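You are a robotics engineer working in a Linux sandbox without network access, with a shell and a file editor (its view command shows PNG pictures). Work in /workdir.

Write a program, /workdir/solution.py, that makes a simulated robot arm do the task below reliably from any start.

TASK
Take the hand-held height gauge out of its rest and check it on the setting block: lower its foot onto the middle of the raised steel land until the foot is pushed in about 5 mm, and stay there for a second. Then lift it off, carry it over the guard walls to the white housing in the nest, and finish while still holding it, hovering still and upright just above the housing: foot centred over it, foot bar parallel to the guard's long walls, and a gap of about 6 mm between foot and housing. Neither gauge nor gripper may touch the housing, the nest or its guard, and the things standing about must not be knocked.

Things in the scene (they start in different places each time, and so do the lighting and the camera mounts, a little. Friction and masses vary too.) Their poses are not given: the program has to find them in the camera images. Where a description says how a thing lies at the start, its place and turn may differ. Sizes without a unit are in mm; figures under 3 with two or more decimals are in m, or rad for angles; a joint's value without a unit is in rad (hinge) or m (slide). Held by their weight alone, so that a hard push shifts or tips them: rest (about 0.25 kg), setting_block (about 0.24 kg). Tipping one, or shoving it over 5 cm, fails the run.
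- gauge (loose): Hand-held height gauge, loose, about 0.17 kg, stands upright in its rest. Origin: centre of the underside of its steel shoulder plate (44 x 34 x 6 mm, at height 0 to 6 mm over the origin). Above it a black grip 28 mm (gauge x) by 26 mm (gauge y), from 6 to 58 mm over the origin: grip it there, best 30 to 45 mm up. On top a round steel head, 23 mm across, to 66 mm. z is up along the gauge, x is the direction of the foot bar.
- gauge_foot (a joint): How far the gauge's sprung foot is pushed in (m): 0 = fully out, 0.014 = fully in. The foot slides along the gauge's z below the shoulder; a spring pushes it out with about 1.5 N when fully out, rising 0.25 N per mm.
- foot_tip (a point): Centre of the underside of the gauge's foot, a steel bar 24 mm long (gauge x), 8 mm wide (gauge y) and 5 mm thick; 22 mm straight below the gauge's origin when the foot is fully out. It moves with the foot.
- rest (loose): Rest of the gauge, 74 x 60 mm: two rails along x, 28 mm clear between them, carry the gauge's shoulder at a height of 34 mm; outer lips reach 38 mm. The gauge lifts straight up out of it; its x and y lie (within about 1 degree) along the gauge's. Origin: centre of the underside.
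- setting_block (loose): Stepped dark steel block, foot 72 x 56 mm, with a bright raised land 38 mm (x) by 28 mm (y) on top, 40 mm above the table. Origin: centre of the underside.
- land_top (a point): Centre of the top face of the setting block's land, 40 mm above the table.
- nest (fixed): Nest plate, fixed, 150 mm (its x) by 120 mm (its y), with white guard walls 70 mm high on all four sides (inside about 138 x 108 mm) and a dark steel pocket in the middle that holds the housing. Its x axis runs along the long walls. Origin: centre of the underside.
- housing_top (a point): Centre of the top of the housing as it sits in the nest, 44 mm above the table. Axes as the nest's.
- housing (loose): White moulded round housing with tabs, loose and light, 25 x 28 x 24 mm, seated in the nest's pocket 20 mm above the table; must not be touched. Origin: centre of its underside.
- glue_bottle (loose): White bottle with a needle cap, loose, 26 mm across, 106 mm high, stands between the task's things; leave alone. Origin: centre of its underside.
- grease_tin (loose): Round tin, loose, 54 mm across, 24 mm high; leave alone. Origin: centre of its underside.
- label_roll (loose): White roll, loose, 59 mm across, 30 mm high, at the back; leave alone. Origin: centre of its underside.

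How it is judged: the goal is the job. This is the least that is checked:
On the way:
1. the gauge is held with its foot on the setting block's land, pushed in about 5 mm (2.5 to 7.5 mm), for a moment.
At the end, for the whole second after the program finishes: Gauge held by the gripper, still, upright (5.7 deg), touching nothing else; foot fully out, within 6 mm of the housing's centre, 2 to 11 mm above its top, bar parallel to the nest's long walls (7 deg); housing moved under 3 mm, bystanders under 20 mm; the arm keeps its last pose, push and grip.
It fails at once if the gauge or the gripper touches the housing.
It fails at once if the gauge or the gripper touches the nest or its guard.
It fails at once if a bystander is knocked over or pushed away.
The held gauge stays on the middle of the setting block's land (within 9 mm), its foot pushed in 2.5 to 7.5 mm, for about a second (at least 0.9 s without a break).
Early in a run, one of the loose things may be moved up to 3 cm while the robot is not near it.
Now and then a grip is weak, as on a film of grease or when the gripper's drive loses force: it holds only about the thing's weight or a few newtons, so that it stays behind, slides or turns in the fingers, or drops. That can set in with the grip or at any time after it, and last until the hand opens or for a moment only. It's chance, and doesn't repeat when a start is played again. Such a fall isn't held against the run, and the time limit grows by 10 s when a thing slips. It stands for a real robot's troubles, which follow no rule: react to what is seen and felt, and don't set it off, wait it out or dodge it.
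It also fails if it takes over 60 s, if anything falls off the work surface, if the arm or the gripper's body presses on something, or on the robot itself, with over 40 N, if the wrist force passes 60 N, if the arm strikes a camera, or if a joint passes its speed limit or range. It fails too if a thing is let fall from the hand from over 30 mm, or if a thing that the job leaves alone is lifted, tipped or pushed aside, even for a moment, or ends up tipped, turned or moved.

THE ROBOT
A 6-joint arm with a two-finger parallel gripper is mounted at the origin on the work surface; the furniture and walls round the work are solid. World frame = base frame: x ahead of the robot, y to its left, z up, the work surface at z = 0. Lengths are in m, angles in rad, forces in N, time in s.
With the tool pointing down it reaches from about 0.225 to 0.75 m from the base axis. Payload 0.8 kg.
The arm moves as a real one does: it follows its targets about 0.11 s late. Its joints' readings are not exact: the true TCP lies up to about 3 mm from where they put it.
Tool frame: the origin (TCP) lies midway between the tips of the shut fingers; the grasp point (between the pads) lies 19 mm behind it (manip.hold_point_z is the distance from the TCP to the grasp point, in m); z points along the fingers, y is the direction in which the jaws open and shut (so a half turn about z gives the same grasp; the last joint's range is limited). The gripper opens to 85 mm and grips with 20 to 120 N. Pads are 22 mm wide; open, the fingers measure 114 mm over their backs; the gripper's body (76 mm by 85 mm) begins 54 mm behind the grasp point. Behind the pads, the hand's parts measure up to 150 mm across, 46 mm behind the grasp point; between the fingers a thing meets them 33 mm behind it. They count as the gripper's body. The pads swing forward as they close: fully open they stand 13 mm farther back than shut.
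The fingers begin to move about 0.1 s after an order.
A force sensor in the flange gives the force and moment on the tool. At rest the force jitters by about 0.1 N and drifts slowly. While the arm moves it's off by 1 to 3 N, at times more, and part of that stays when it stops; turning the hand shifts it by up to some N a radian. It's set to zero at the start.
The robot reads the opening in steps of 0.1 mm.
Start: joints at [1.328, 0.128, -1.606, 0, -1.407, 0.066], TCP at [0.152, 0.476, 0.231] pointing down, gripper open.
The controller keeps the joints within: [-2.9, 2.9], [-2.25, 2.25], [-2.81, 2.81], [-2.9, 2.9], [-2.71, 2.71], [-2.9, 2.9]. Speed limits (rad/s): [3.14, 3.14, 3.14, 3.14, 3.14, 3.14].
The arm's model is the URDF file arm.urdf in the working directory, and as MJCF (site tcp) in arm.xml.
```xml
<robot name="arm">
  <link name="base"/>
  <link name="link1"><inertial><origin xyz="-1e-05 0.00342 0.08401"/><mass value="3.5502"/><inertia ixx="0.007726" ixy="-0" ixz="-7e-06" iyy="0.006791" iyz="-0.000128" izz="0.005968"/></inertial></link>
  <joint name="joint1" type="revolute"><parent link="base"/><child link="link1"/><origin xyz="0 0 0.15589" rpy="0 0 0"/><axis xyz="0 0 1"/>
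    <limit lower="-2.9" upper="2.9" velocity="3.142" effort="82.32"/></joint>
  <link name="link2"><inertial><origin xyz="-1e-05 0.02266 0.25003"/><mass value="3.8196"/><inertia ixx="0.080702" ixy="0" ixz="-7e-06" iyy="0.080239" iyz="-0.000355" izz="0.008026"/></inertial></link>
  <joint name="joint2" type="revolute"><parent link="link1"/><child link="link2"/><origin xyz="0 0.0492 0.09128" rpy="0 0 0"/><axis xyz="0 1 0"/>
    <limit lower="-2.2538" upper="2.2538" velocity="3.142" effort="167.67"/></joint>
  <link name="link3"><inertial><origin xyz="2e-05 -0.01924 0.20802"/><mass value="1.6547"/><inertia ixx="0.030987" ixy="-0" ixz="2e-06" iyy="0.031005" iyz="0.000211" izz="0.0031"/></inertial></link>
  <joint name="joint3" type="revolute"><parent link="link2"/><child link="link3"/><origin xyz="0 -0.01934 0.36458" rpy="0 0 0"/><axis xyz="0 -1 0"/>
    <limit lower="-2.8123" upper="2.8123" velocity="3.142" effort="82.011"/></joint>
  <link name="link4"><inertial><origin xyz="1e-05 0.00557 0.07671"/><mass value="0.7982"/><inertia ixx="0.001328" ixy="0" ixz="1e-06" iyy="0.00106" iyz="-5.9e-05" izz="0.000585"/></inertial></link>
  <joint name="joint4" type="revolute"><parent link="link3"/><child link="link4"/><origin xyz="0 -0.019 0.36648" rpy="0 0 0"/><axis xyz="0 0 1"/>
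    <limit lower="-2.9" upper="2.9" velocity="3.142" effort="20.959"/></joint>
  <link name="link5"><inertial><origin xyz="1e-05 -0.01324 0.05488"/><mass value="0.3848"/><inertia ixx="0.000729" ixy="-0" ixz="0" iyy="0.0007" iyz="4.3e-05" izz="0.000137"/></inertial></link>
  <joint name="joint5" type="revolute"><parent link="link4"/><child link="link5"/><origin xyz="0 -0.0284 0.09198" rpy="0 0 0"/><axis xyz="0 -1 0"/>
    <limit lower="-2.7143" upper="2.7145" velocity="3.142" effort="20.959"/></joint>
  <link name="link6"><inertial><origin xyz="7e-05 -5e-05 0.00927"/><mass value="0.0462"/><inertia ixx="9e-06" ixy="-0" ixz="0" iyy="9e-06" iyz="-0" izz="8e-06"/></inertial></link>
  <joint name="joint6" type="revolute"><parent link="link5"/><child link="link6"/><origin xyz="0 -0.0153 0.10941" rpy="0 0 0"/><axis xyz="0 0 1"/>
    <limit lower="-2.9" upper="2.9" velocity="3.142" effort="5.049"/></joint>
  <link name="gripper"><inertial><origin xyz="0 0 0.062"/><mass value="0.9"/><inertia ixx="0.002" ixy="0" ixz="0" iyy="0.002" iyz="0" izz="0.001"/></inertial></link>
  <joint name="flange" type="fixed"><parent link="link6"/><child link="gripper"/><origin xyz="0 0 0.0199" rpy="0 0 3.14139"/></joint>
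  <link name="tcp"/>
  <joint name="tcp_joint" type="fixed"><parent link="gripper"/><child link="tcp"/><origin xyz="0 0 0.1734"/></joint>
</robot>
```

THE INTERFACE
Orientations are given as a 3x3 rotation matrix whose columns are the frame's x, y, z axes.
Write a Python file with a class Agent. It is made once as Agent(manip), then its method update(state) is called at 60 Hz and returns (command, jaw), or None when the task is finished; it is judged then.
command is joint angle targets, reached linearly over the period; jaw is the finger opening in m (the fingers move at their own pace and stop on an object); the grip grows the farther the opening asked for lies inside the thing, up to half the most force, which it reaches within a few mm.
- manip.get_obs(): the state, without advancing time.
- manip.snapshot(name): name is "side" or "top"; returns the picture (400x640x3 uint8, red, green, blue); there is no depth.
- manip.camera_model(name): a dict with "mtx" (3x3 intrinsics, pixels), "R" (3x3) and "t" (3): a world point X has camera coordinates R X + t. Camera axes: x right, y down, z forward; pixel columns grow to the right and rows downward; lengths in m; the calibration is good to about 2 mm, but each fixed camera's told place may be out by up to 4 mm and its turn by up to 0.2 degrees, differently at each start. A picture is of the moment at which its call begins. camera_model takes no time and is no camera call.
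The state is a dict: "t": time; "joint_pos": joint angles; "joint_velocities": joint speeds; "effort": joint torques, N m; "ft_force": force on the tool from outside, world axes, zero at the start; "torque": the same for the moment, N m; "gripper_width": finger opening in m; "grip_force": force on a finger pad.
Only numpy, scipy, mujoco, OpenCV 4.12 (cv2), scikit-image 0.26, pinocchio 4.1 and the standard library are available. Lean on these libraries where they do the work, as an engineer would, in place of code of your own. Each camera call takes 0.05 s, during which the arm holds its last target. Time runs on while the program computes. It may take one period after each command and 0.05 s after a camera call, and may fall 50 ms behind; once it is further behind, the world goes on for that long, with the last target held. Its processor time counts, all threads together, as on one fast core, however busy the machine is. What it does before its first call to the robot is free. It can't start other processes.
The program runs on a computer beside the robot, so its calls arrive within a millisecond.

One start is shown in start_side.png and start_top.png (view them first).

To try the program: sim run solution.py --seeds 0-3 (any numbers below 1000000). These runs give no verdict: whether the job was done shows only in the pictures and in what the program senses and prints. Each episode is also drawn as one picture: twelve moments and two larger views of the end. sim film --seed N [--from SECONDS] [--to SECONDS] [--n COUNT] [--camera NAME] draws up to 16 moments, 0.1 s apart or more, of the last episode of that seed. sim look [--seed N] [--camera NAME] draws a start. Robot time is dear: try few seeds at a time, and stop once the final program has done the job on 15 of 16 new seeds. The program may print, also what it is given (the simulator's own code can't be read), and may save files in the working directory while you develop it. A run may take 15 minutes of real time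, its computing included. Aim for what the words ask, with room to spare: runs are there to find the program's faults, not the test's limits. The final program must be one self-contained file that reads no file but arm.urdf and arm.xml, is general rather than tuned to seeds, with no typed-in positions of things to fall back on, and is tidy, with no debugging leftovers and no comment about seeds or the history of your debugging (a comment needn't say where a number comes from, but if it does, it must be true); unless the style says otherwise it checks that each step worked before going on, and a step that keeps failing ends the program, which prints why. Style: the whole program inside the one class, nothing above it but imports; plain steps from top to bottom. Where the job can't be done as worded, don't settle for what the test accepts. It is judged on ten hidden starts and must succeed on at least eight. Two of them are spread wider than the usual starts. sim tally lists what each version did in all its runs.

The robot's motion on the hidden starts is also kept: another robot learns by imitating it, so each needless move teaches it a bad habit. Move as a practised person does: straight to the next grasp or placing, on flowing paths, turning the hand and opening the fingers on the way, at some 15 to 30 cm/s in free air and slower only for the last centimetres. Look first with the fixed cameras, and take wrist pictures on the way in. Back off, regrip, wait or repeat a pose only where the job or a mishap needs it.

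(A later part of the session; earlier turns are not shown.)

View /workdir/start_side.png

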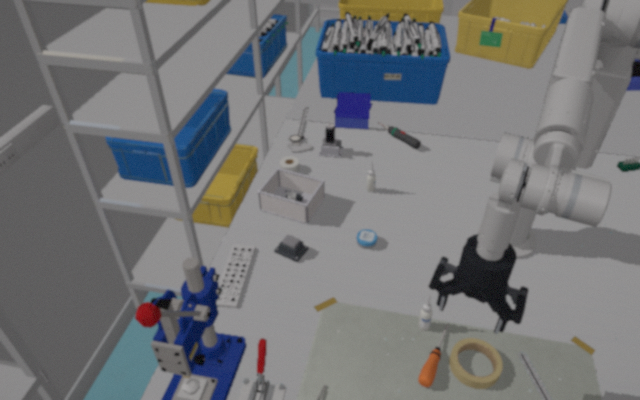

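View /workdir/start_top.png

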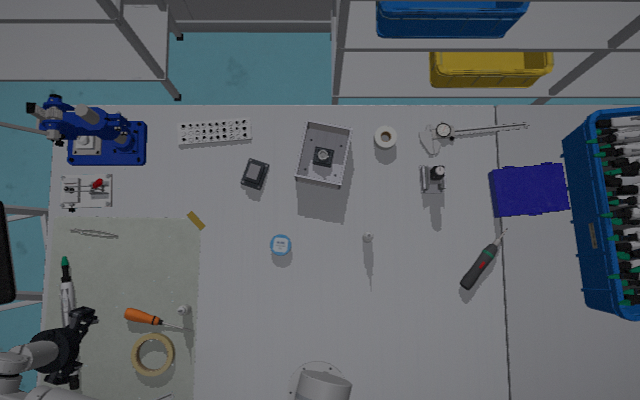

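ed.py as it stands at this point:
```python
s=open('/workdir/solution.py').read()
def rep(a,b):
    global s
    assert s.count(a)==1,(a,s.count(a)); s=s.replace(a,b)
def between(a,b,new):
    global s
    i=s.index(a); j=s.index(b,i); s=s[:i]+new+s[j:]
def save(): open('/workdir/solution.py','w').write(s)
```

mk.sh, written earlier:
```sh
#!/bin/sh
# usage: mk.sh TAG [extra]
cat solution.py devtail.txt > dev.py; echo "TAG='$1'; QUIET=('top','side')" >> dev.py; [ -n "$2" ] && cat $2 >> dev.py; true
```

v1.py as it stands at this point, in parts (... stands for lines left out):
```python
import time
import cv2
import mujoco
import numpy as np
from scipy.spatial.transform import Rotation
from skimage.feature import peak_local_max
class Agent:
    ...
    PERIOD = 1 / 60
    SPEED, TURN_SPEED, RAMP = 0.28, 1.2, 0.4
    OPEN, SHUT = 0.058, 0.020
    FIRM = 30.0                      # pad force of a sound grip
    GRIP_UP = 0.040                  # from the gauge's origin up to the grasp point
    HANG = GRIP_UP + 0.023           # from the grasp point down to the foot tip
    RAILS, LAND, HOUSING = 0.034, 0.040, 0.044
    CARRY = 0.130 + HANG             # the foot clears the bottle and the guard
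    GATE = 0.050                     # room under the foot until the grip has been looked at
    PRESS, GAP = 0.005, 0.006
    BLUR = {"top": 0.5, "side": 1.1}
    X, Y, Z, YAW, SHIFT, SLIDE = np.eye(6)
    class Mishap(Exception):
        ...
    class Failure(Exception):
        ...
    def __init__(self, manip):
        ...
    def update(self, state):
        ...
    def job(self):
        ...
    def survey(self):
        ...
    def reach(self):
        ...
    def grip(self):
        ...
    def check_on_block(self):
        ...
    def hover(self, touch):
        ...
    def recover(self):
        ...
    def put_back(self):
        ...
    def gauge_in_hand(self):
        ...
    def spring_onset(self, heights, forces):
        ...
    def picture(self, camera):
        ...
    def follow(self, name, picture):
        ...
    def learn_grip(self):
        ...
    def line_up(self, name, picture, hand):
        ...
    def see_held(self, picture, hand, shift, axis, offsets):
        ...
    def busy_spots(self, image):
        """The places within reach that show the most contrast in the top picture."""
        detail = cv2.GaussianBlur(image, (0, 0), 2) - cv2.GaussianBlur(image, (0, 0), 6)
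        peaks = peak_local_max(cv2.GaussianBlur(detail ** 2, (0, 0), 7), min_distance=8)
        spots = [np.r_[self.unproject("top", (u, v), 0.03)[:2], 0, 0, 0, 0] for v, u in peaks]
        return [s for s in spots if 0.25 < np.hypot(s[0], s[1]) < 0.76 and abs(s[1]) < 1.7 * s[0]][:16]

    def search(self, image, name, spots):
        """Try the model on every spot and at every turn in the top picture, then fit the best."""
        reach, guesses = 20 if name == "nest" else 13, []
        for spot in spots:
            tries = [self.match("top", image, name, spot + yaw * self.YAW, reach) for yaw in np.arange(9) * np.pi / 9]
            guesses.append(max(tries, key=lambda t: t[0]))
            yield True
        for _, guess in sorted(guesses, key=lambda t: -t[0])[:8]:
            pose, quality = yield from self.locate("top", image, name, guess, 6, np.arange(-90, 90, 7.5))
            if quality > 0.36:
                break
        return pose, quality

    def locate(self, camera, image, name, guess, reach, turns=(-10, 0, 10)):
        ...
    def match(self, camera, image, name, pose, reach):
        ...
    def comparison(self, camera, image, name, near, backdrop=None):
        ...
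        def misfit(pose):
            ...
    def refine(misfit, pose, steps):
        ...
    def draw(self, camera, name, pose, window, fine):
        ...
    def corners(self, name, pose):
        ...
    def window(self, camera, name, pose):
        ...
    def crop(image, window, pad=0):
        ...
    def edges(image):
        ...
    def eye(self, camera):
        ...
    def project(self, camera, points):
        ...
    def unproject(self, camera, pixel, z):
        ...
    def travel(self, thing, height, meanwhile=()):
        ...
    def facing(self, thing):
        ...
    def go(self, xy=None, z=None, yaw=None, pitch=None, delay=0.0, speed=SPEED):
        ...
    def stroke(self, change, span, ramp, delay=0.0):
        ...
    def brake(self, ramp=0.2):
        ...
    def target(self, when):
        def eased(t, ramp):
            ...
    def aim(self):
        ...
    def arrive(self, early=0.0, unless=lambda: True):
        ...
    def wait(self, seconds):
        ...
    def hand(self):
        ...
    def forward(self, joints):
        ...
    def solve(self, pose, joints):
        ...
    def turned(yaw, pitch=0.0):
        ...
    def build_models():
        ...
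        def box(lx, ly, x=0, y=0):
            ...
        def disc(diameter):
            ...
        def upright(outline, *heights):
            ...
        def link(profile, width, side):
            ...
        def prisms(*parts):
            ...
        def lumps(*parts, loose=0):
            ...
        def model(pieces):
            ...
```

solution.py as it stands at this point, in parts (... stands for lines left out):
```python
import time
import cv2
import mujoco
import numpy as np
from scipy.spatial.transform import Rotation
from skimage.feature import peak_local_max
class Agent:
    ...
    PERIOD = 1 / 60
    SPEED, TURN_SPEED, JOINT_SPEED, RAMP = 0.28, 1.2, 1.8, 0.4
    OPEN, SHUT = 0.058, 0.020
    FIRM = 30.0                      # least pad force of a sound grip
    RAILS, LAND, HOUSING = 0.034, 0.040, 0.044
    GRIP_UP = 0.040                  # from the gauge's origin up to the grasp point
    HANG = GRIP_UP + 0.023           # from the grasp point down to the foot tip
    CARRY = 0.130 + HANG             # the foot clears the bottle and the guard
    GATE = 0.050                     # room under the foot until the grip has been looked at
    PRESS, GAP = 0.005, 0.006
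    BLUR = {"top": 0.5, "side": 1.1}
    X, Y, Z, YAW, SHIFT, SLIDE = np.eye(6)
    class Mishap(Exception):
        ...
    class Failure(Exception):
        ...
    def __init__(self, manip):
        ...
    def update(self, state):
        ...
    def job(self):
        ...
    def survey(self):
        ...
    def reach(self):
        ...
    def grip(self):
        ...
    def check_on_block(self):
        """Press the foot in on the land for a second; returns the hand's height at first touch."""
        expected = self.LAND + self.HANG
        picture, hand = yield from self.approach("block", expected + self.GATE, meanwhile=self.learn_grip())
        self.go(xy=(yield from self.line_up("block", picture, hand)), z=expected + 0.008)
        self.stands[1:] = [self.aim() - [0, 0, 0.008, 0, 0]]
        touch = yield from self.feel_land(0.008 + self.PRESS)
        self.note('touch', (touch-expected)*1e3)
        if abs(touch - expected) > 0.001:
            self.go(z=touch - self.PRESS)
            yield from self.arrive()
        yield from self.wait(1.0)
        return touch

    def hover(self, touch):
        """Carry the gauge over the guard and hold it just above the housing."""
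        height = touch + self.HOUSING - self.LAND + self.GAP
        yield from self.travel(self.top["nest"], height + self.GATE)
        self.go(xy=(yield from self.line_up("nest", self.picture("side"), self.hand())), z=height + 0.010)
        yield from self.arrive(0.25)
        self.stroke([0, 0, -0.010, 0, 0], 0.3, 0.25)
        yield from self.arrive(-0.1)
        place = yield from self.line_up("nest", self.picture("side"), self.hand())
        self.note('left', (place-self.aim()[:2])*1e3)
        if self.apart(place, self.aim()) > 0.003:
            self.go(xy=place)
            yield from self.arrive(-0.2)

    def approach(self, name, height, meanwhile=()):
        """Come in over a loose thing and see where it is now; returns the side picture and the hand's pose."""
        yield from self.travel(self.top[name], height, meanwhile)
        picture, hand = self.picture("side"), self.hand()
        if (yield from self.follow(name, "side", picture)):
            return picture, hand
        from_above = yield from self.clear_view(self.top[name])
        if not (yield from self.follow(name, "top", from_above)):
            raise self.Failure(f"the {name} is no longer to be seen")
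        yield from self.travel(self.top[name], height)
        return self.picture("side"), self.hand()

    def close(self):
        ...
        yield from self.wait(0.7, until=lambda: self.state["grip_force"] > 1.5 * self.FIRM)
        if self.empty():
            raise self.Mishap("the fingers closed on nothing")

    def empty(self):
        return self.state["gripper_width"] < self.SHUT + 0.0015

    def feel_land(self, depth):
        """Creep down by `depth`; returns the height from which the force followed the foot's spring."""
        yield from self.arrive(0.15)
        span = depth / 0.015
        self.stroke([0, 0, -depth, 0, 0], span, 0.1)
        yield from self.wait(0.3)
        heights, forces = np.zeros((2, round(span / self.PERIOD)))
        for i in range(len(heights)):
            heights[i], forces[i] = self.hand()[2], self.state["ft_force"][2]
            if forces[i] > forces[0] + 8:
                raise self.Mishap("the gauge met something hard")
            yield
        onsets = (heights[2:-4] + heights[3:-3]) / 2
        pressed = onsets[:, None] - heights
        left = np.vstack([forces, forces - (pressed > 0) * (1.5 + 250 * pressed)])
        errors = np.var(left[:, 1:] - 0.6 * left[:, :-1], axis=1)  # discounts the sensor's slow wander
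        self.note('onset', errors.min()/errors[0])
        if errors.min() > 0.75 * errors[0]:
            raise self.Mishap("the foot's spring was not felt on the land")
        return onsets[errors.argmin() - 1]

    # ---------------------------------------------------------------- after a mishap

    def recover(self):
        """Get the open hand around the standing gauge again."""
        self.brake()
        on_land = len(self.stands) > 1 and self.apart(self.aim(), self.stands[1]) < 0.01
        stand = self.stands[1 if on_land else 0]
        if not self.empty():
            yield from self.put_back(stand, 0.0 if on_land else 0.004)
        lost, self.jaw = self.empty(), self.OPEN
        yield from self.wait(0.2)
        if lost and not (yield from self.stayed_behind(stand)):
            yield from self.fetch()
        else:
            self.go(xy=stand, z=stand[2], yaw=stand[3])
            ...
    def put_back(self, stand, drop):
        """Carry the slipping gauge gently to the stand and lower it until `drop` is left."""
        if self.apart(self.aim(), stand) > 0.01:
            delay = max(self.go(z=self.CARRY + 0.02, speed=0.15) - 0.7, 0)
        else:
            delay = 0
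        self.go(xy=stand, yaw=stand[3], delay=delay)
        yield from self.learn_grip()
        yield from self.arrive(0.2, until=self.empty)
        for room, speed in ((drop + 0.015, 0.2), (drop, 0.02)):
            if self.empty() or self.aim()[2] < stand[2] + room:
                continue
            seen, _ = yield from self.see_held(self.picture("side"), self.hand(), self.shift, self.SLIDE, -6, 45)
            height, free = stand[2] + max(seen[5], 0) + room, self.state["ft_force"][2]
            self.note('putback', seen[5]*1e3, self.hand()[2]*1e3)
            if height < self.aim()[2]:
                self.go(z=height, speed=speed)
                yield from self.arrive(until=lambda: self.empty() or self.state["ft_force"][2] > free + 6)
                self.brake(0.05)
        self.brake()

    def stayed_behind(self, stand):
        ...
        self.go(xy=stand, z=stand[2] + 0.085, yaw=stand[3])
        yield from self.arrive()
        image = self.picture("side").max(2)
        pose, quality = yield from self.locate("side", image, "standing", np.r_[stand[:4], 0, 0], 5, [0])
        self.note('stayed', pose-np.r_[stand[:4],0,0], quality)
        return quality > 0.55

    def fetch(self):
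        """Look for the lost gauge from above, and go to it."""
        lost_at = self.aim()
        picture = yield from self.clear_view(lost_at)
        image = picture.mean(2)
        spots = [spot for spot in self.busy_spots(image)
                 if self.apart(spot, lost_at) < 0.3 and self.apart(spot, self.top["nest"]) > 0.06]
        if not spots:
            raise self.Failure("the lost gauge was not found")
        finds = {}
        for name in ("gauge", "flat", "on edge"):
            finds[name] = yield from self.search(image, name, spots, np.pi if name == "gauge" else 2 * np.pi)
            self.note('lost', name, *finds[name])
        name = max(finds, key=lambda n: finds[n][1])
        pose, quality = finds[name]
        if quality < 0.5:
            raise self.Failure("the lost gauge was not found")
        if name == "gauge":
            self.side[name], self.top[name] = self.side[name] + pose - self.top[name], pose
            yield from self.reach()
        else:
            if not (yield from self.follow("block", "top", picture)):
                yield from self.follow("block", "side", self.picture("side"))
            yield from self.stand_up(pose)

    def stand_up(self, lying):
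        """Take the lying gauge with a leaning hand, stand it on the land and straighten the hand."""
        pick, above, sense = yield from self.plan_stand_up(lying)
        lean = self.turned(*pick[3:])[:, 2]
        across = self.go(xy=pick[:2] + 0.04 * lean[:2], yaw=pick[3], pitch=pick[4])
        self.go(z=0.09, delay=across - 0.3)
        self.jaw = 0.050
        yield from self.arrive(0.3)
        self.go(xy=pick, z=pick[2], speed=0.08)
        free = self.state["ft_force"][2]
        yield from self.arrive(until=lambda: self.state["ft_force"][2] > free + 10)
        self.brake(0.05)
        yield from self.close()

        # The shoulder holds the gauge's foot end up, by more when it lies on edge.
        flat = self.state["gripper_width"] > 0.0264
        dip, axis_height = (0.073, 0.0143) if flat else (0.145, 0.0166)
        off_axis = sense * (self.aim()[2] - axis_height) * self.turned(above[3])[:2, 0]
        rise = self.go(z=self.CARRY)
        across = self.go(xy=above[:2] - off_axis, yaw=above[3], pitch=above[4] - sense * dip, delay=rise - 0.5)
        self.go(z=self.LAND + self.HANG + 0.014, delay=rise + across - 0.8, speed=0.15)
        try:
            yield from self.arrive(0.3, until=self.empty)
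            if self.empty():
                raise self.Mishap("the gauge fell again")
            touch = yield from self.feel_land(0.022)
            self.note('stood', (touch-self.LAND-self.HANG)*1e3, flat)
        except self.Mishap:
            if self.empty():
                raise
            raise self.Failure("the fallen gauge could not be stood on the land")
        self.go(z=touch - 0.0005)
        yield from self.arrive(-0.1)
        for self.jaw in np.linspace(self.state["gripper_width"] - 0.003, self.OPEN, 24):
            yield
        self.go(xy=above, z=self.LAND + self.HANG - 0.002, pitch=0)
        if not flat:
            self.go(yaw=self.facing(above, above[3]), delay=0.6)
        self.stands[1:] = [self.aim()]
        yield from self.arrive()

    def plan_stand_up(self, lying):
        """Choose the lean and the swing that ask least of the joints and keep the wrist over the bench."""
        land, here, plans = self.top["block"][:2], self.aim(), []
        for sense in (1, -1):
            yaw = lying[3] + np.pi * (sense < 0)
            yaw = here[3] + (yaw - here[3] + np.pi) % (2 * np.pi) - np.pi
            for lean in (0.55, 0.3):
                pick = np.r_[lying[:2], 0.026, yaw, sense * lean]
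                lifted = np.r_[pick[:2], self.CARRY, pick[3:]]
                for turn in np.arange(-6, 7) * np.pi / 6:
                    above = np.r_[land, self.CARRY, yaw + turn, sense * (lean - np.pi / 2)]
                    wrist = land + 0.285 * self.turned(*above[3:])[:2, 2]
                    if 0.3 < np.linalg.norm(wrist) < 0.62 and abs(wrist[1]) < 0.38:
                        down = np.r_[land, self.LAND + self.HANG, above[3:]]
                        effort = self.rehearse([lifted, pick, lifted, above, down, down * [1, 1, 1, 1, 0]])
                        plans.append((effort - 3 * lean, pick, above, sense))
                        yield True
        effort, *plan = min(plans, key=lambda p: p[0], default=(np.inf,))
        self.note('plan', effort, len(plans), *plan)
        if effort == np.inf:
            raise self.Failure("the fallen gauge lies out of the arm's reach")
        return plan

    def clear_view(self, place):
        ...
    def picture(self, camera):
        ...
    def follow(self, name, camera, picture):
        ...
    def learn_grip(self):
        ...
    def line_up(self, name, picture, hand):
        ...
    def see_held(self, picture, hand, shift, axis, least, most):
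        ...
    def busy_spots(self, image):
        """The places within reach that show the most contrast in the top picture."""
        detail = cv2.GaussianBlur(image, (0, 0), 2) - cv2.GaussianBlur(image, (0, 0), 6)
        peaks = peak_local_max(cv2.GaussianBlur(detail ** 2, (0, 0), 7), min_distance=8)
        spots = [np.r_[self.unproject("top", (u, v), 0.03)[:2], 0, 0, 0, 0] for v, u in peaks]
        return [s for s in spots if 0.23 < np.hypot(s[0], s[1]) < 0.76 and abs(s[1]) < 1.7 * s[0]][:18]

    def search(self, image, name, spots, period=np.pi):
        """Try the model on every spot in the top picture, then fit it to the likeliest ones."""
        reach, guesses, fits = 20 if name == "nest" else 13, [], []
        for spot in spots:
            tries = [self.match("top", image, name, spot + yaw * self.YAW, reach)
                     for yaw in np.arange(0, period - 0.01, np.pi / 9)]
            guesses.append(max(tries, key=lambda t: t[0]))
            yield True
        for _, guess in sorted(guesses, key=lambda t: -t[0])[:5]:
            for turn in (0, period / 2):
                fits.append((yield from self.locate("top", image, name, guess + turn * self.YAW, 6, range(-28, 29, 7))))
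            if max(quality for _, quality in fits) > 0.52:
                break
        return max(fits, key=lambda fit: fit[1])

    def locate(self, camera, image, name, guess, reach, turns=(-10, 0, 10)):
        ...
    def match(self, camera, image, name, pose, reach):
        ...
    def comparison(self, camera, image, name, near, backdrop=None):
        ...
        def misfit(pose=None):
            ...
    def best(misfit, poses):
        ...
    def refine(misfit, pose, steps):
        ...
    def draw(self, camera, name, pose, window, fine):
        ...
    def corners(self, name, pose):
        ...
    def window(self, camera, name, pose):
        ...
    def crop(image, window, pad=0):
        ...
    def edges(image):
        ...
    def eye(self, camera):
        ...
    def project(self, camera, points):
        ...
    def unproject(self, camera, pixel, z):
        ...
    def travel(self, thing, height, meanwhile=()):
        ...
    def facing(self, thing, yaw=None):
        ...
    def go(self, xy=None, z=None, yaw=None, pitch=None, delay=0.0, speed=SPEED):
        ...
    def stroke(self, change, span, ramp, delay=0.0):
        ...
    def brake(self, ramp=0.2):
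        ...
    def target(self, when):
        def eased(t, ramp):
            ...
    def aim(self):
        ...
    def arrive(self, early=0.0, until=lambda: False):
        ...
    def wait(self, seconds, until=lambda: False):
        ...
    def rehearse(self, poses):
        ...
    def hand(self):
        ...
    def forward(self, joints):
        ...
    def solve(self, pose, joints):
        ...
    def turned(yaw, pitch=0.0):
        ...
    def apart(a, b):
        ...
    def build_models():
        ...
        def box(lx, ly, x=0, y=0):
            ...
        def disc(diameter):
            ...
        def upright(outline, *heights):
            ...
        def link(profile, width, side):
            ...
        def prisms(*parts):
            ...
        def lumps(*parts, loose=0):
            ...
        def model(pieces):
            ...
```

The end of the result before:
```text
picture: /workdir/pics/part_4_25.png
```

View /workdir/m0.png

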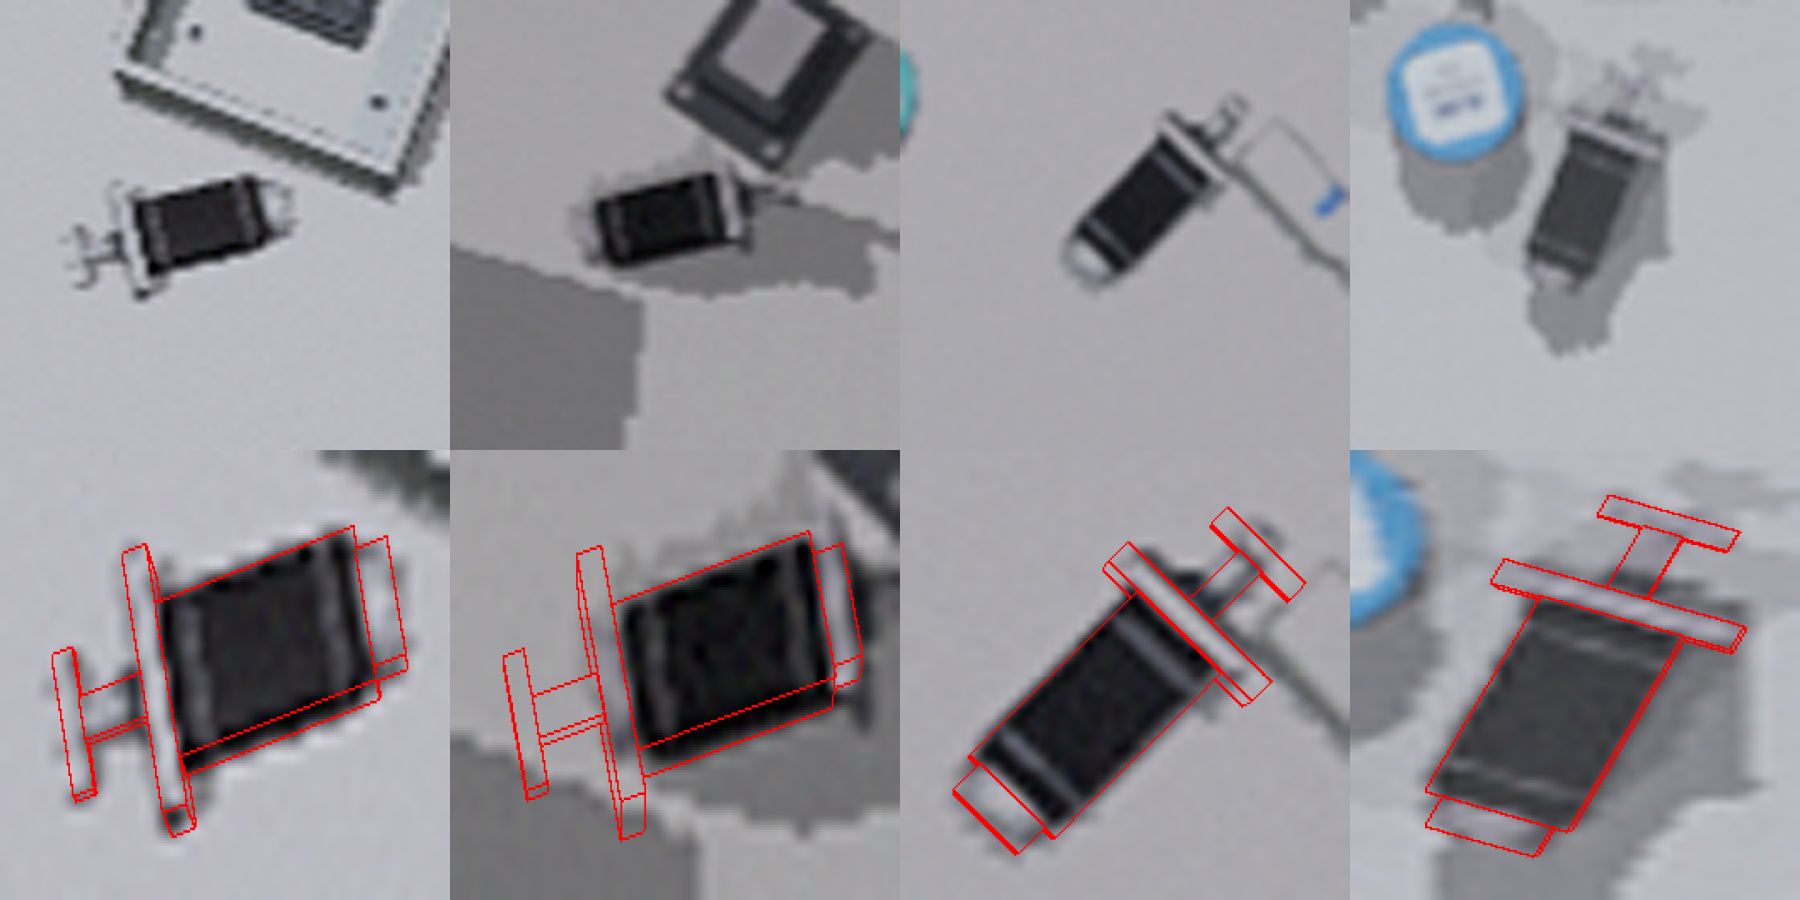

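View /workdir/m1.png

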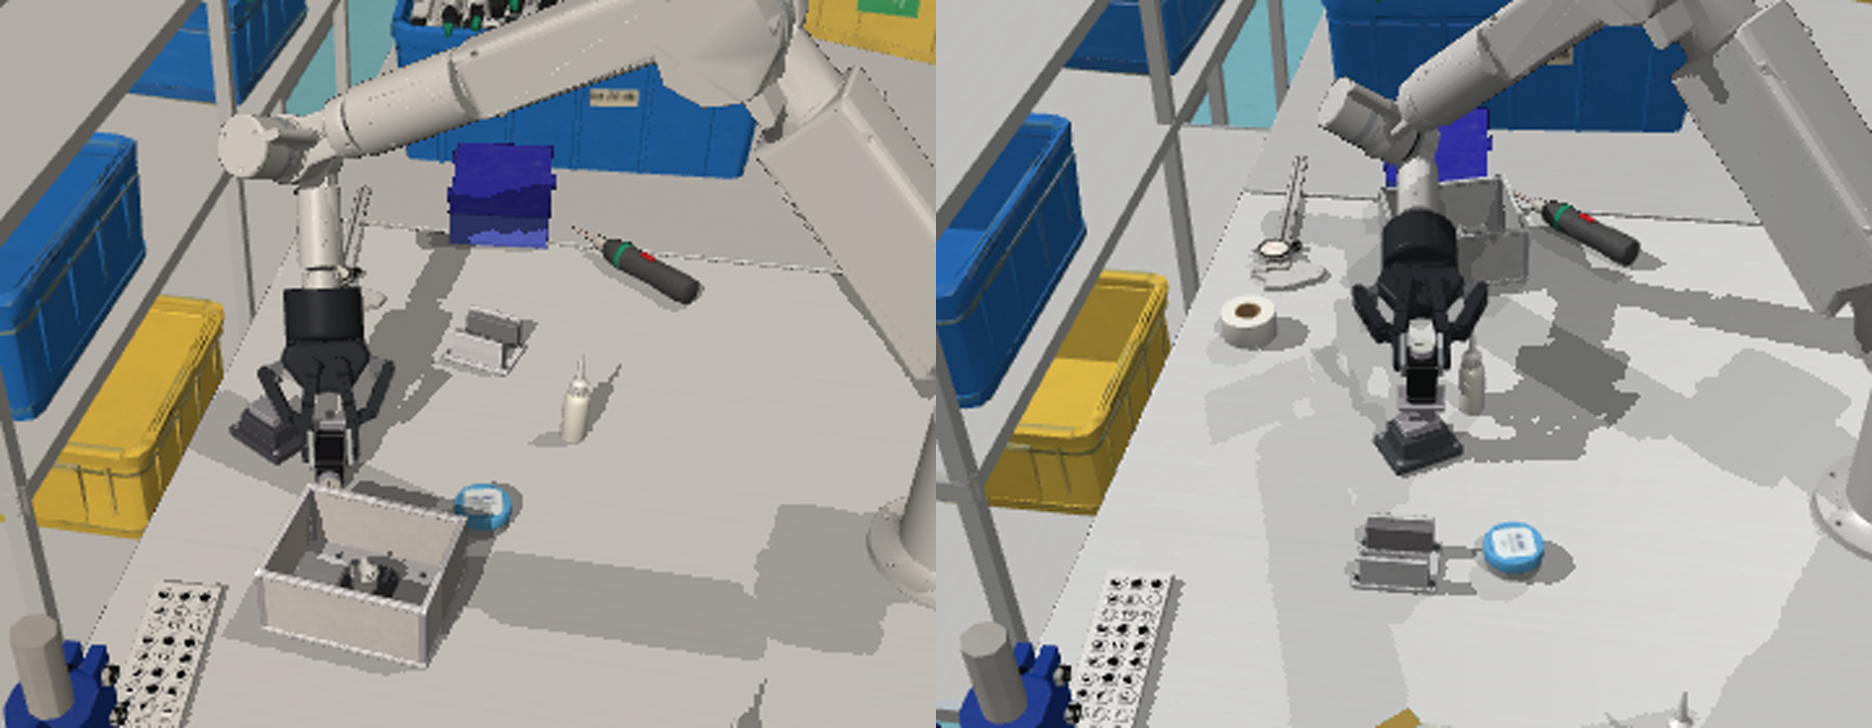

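```bash
cd /workdir; python3 - <<'E'
from ed import *
between("    def feel_land","    # ---------------------------------------------------------------- after",'''    def feel_land(self, depth):
        """Creep down by `depth` at most; returns the height from which the force followed the foot's spring."""
        yield from self.arrive(0.15)
        span = depth / 0.015
        self.stroke([0, 0, -depth, 0, 0], span, 0.1)
        yield from self.wait(0.3)
        heights, forces, touch = [], [], None
        for _ in range(round(span / self.PERIOD)):
            heights.append(self.hand()[2])
            forces.append(self.state["ft_force"][2])
            touch = self.spring_onset(np.array(heights), np.array(forces))
            if forces[-1] > forces[0] + 8 or (touch and touch - heights[-1] > self.PRESS + 0.001):
                break
            yield
        self.brake(0.1)
        if touch is None:
            raise self.Mishap("the foot's spring was not felt on the land")
        return touch

    @staticmethod
    def spring_onset(heights, forces):
        """The height from which the spring's law explains the forces, or None."""
        if len(heights) < 15:
            return None
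        onsets = (heights[2:-4] + heights[3:-3]) / 2
        pressed = onsets[:, None] - heights
        left = np.vstack([forces, forces - (pressed > 0) * (1.5 + 250 * pressed)])
        errors = np.var(left[:, 1:] - 0.6 * left[:, :-1], axis=1)  # discounts the sensor's slow wander
        return onsets[errors.argmin() - 1] if errors.min() < 0.8 * errors[0] else None

''')
rep('''        if abs(touch - expected) > 0.001:
''','''        if abs(touch - self.PRESS - self.aim()[2]) > 0.001:
''')
between("    def hover","    def approach",'''    def hover(self, touch):
        """Carry the gauge over the guard and hold it just above the housing."""
        height = touch + self.HOUSING - self.LAND + self.GAP
        yield from self.travel(self.top["nest"], height + self.GATE)
        self.go(xy=(yield from self.line_up("nest", self.picture("side"), self.hand())), z=height + 0.015)
        yield from self.arrive(0.3)
        self.go(xy=(yield from self.line_up("nest", self.picture("side"), self.hand())), z=height)
        for _ in range(3):
            yield from self.arrive(-0.1)
            place = yield from self.line_up("nest", self.picture("side"), self.hand())
            self.note('left', (place-self.aim()[:2])*1e3)
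            if self.apart(place, self.aim()) < 0.003:
                return
            self.go(xy=place)
        raise self.Failure("the foot would not settle over the housing")

''')
between("    def fetch","    def stand_up",'''    def fetch(self):
        """Look for the lost gauge with the arm out of the way, and go to it."""
        lost_at = self.aim()
        top, side = (yield from self.clear_view(lost_at)), self.picture("side")
        spots = [spot for spot in self.busy_spots(top.mean(2))
                 if self.apart(spot, lost_at) < 0.3 and self.apart(spot, self.top["nest"]) > 0.06]
        in_rest, upright = yield from self.search(top.mean(2), "gauge", spots)
        lying, fallen = yield from self.search(top.mean(2), "flat", spots)
        self.note('lost', in_rest, upright, lying, fallen)
        if max(upright, fallen) < 0.5:
            raise self.Failure("the lost gauge was not found")
        if upright > fallen:
            self.side["gauge"], self.top["gauge"] = self.side["gauge"] + in_rest - self.top["gauge"], in_rest
            return (yield from self.reach())
        fits = []
        for name in ("flat", "on edge"):
            for turn in (0, np.pi):
                pose, from_top = yield from self.locate("top", top.mean(2), name, lying + turn * self.YAW, 8)
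                _, from_side = yield from self.locate("side", side.mean(2), name, pose, 7, [0])
                fits.append((from_top + from_side, pose))
                self.note('fit', name, pose, from_top, from_side)
        if not (yield from self.follow("block", "top", top)):
            yield from self.follow("block", "side", side)
        yield from self.stand_up(max(fits, key=lambda fit: fit[0])[1])

''')
rep('''        lean = self.turned(*pick[3:])[:, 2]
        across = self.go(xy=pick[:2] + 0.04 * lean[:2], yaw=pick[3], pitch=pick[4])
        self.go(z=0.09, delay=across - 0.3)
        self.jaw = 0.050
        yield from self.arrive(0.3)
        self.go(xy=pick, z=pick[2], speed=0.08)
        free = self.state["ft_force"][2]
        yield from self.arrive(until=lambda: self.state["ft_force"][2] > free + 10)
        self.brake(0.05)
        yield from self.close()
''','''        self.jaw = 0.046
        self.go(z=0.07, delay=self.go(xy=pick, yaw=pick[3], pitch=pick[4]) - 0.3)
        yield from self.arrive(0.3)
        if not (yield from self.lower(pick[2], 0.06)):
            raise self.Failure("something is in the way of the fallen gauge")
        yield from self.close()
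''')
rep("self.LAND + self.HANG + 0.014, delay","self.LAND + self.HANG + 0.020, delay")
rep("self.feel_land(0.022)","self.feel_land(0.035)")
rep("for lean in (0.55, 0.3):","for lean in (0.7, 0.5, 0.3):")
rep('''                lifted = np.r_[pick[:2], self.CARRY, pick[3:]]
''','''                lifted = np.r_[pick[:2], self.CARRY, pick[3:]]
                if not self.room_for(pick):
                    continue
''')
rep("effort - 3 * lean","effort - 15 * lean")
rep('"the fallen gauge lies out of the arm\'s reach")\n        return plan\n','''"the hand cannot get at the fallen gauge")
        return plan

    def room_for(self, pose):
        """Whether the half-open hand at this pose stays clear of the nest, the block and the rest."""
        hand = self.models["held"]["corners"][self.models["held"]["loose"] == 0]
        hand = hand + 0.010 * np.sign(hand) * [0, 1, 0]
        hand = np.vstack([hand, (hand + np.roll(hand, 2, axis=0)) / 2]) @ self.turned(*pose[3:]).T + pose[:3]
        sizes = {"nest": (0.083, 0.068, 0.078), "block": (0.032, 0.027, 0.040), "gauge": (0.037, 0.034, 0.040)}
        return not any((np.abs((hand - self.top[name][:3]) @ self.turned(self.top[name][3])) < size).all(1).any()
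                       for name, size in sizes.items())

    def lower(self, height, speed):
        """Go down to the height; stops and returns False if something is met on the way."""
        limit = self.state["ft_force"][2] + 7
        self.go(z=height, speed=speed)
        yield from self.arrive(until=lambda: self.state["ft_force"][2] > limit)
        self.brake(0.05)
        return self.state["ft_force"][2] <= limit
''')
rep('''            height, free = stand[2] + max(seen[5], 0) + room, self.state["ft_force"][2]
''','''            height = stand[2] + max(seen[5], 0) + room
''')
rep('''            if height < self.aim()[2]:
                self.go(z=height, speed=speed)
                yield from self.arrive(until=lambda: self.empty() or self.state["ft_force"][2] > free + 6)
                self.brake(0.05)
''','''            if height < self.aim()[2] and not (yield from self.lower(height, speed)):
                break
''')
rep('def search(self, image, name, spots, period=np.pi):','def search(self, image, name, spots):')
rep('''            tries = [self.match("top", image, name, spot + yaw * self.YAW, reach)
                     for yaw in np.arange(0, period - 0.01, np.pi / 9)]
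''','''            tries = [self.match("top", image, name, spot + yaw * self.YAW, reach) for yaw in np.arange(9) * np.pi / 9]
''')
rep("(0, period / 2)","(0, np.pi / 2)")
rep("return max(fits, key=lambda fit: fit[1])","return max(fits, key=lambda fit: fit[1], default=(None, 0))")
save()
E
./mk.sh fall2 inj.txt; echo "WHEN=[1.1,1.5,.9];DUR=.3;WIDTH=.031" >> dev.py;  sim run dev.py --seeds 30-35 | grep -v -e drawn -e printed
```

```text
seed 30: ran (10.4 s)
  peaks (forces smoothed over 0.04 s; joint_speed as a share of its limit): {'wrist_N': 3.76, 'joint_speed': 0.28}
    3.10 follow gauge [-0.1, 0.1, 0.0, -0.0, 0.0, 0.0] 0.79
    inject at 5.55
    4.20 grip [2.2, -0.8, 0.0, 0.0, 2.3, 0.0] 0.73
    Mishap: the grip went weak
    9.10 lost [630.6, 34.4, 0.0, 6.4, 0.0, 0.0] 0.26 [499.0, 81.8, 0.0, 87.3, 0.0, 0.0] 0.49
    Stopped: the lost gauge was not found
    4709_fall2
seed 31: ran (14.15 s)
  peaks (forces smoothed over 0.04 s; joint_speed as a share of its limit): {'wrist_N': 22.74, 'joint_speed': 0.25}
    3.52 follow gauge [-0.0, 0.3, 0.0, 0.3, 0.0, 0.0] 0.84
    inject at 5.37
    4.57 grip [-4.8, -4.4, 0.0, 0.0, 0.9, 0.0] 0.74
    Mishap: the grip went weak
    5.55 putback 3.36 179.19
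    7.13 stayed [5.8, 2.3, 0.0, 5.8, 0.0, 0.0] 0.65
    Mishap: the fingers closed on nothing
    9.35 stayed [-18.7, 23.1, 0.0, 2.4, 0.0, 0.0] 0.29
    12.85 lost [365.4, 96.6, 0.0, 11.3, 0.0, 0.0] 0.37 [525.7, 276.0, 0.0, 129.2, 0.0, 0.0] 0.44
    Stopped: the lost gauge was not found
    9362_fall2
seed 32: ran (12.22 s)
  peaks (forces smoothed over 0.04 s; joint_speed as a share of its limit): {'wrist_N': 4.35, 'joint_speed': 0.32}
    4.82 follow gauge [-0.0, -1.0, 0.0, -2.2, 0.0, 0.0] 0.66
    inject at 7.27
    5.87 grip [-0.9, 9.8, 0.0, 0.0, -4.9, 0.0] 0.87
    Mishap: the grip went weak
    10.58 lost [424.4, -337.0, 0.0, 178.5, 0.0, 0.0] 0.45 [410.5, 12.4, 0.0, 106.5, 0.0, 0.0] 0.83
    10.63 fit flat [410.4, 12.5, 0.0, 106.7, 0.0, 0.0] 0.83 0.47
    10.72 fit flat [414.8, -2.6, 0.0, 286.4, 0.0, 0.0] 0.70 0.27
    10.80 fit on edge [410.3, 12.1, 0.0, 105.9, 0.0, 0.0] 0.75 0.47
    10.88 fit on edge [414.2, -1.7, 0.0, 285.9, 0.0, 0.0] 0.66 0.34
    10.92 follow block [24.5, 7.8, 0.0, 0.3, 0.0, 0.0] 0.71
    10.92 plan inf 0
    Stopped: the hand cannot get at the fallen gauge
    2395_fall2
seed 33: ran (28.85 s)
  peaks (forces smoothed over 0.04 s; joint_speed as a share of its limit): {'wrist_N': 3.62, 'joint_speed': 0.42}
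    3.22 follow gauge [-0.0, 0.0, 0.0, -0.0, 0.0, 0.0] 0.81
    inject at 5.07
    4.28 grip [-4.6, 2.0, 0.0, 0.0, -3.8, 0.0] 0.68
    Mishap: the grip went weak
    6.47 stayed [-2.7, 1.8, 0.0, 7.2, 0.0, 0.0] 0.27
    9.33 lost [525.2, 316.1, 0.0, 170.0, 0.0, 0.0] 0.41 [567.4, 114.4, 0.0, 106.4, 0.0, 0.0] 0.61
    9.40 fit flat [567.4, 114.4, 0.0, 106.4, 0.0, 0.0] 0.61 0.33
    9.45 fit flat [572.1, 99.1, 0.0, 286.9, 0.0, 0.0] 0.74 0.64
    9.53 fit on edge [566.9, 113.0, 0.0, 107.2, 0.0, 0.0] 0.62 0.38
    9.62 fit on edge [570.9, 100.1, 0.0, 287.3, 0.0, 0.0] 0.70 0.63
    9.63 follow block [1.2, 17.4, 0.0, -0.2, 0.0, 0.0] 0.75
    10.02 plan -6.70 32 [0.6, 0.1, 0.0, 1.9, -0.7] [0.6, 0.1, 0.2, 1.9, 0.9] -1
    17.75 stood 0.93 True
    20.50 grip [-5.7, 4.4, 0.0, 0.0, -1.3, 0.0] 0.82
    21.15 follow block [0.1, -0.1, 0.0, -0.1, 0.0, 0.0] 0.90
    21.23 lineup block [-5.8, 4.9, 0.0, 0.0, -1.3, -1.3] 0.86 [1.2, 4.9]
    22.88 touch -1.30
    26.23 lineup nest [-4.8, 8.3, 0.0, 0.0, -1.3, -0.5] 0.84 [2.1, 1.4]
    26.70 lineup nest [-5.0, 6.8, 0.0, 0.0, -1.3, -2.2] 0.85 [2.3, 2.9]
    27.55 lineup nest [-5.3, 8.3, 0.0, 0.0, -1.3, -3.3] 0.86 [2.6, 1.4]
    27.55 left [0.2, -0.4]
    16677_fall2
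seed 34: ran (11.27 s)
  peaks (forces smoothed over 0.04 s; joint_speed as a share of its limit): {'wrist_N': 4.57, 'joint_speed': 0.29}
    4.30 follow gauge [0.1, -0.7, 0.0, 2.4, 0.0, 0.0] 0.89
    inject at 6.35
    5.35 grip [-6.2, -0.2, 0.0, 0.0, 7.8, 0.0] 0.86
    Mishap: the grip went weak
    9.97 lost [645.3, -204.6, 0.0, 156.5, 0.0, 0.0] 0.44 [346.4, -103.5, 0.0, 104.1, 0.0, 0.0] 0.34
    Stopped: the lost gauge was not found
    5503_fall2
seed 35: ran (30.43 s)
  peaks (forces smoothed over 0.04 s; joint_speed as a share of its limit): {'wrist_N': 5.62, 'joint_speed': 0.56}
    3.12 follow gauge [0.5, 2.5, 0.0, 1.2, 0.0, 0.0] 0.48
    inject at 5.17
    4.17 grip [-4.3, 3.1, 0.0, 0.0, -0.7, 0.0] 0.67
    Mishap: the grip went weak
    8.53 lost [483.3, -139.8, 0.0, 164.5, 0.0, 0.0] 0.42 [491.8, -145.4, 0.0, -13.9, 0.0, 0.0] 0.71
    8.60 fit flat [491.7, -145.3, 0.0, -13.8, 0.0, 0.0] 0.71 0.82
    8.68 fit flat [473.9, -140.8, 0.0, 165.9, 0.0, 0.0] 0.52 0.70
    8.78 fit on edge [488.2, -144.1, 0.0, -14.3, 0.0, 0.0] 0.80 0.83
    8.83 fit on edge [474.2, -140.5, 0.0, 165.6, 0.0, 0.0] 0.52 0.71
    8.85 follow block [19.7, -5.9, 0.0, -0.0, 0.0, 0.0] 0.85
    9.00 plan -0.85 16 [0.5, -0.1, 0.0, -0.2, 0.5] [0.5, -0.4, 0.2, -1.8, -1.1] 1
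    18.30 stood -3.84 False
    22.30 grip [-4.4, 7.2, 0.0, 0.0, -0.7, 0.0] 0.62
    23.50 follow block [-1.7, 3.7, 0.0, 6.9, 0.0, 0.0] 0.55
    23.55 lineup block [-3.8, 5.7, 0.0, 0.0, -0.7, 1.5] 0.79 [4.6, -3.3]
    25.20 touch 0.26
    27.85 lineup nest [-3.9, 4.8, 0.0, 0.0, -0.7, 0.4] 0.86 [2.6, 0.9]
    28.28 lineup nest [-4.4, 4.9, 0.0, 0.0, -0.7, 0.1] 0.83 [3.0, 0.8]
    29.13 lineup nest [-4.6, 5.3, 0.0, 0.0, -0.7, -0.3] 0.77 [3.2, 0.4]
    29.13 left [0.1, -0.1]
    6568_fall2
6 run
```

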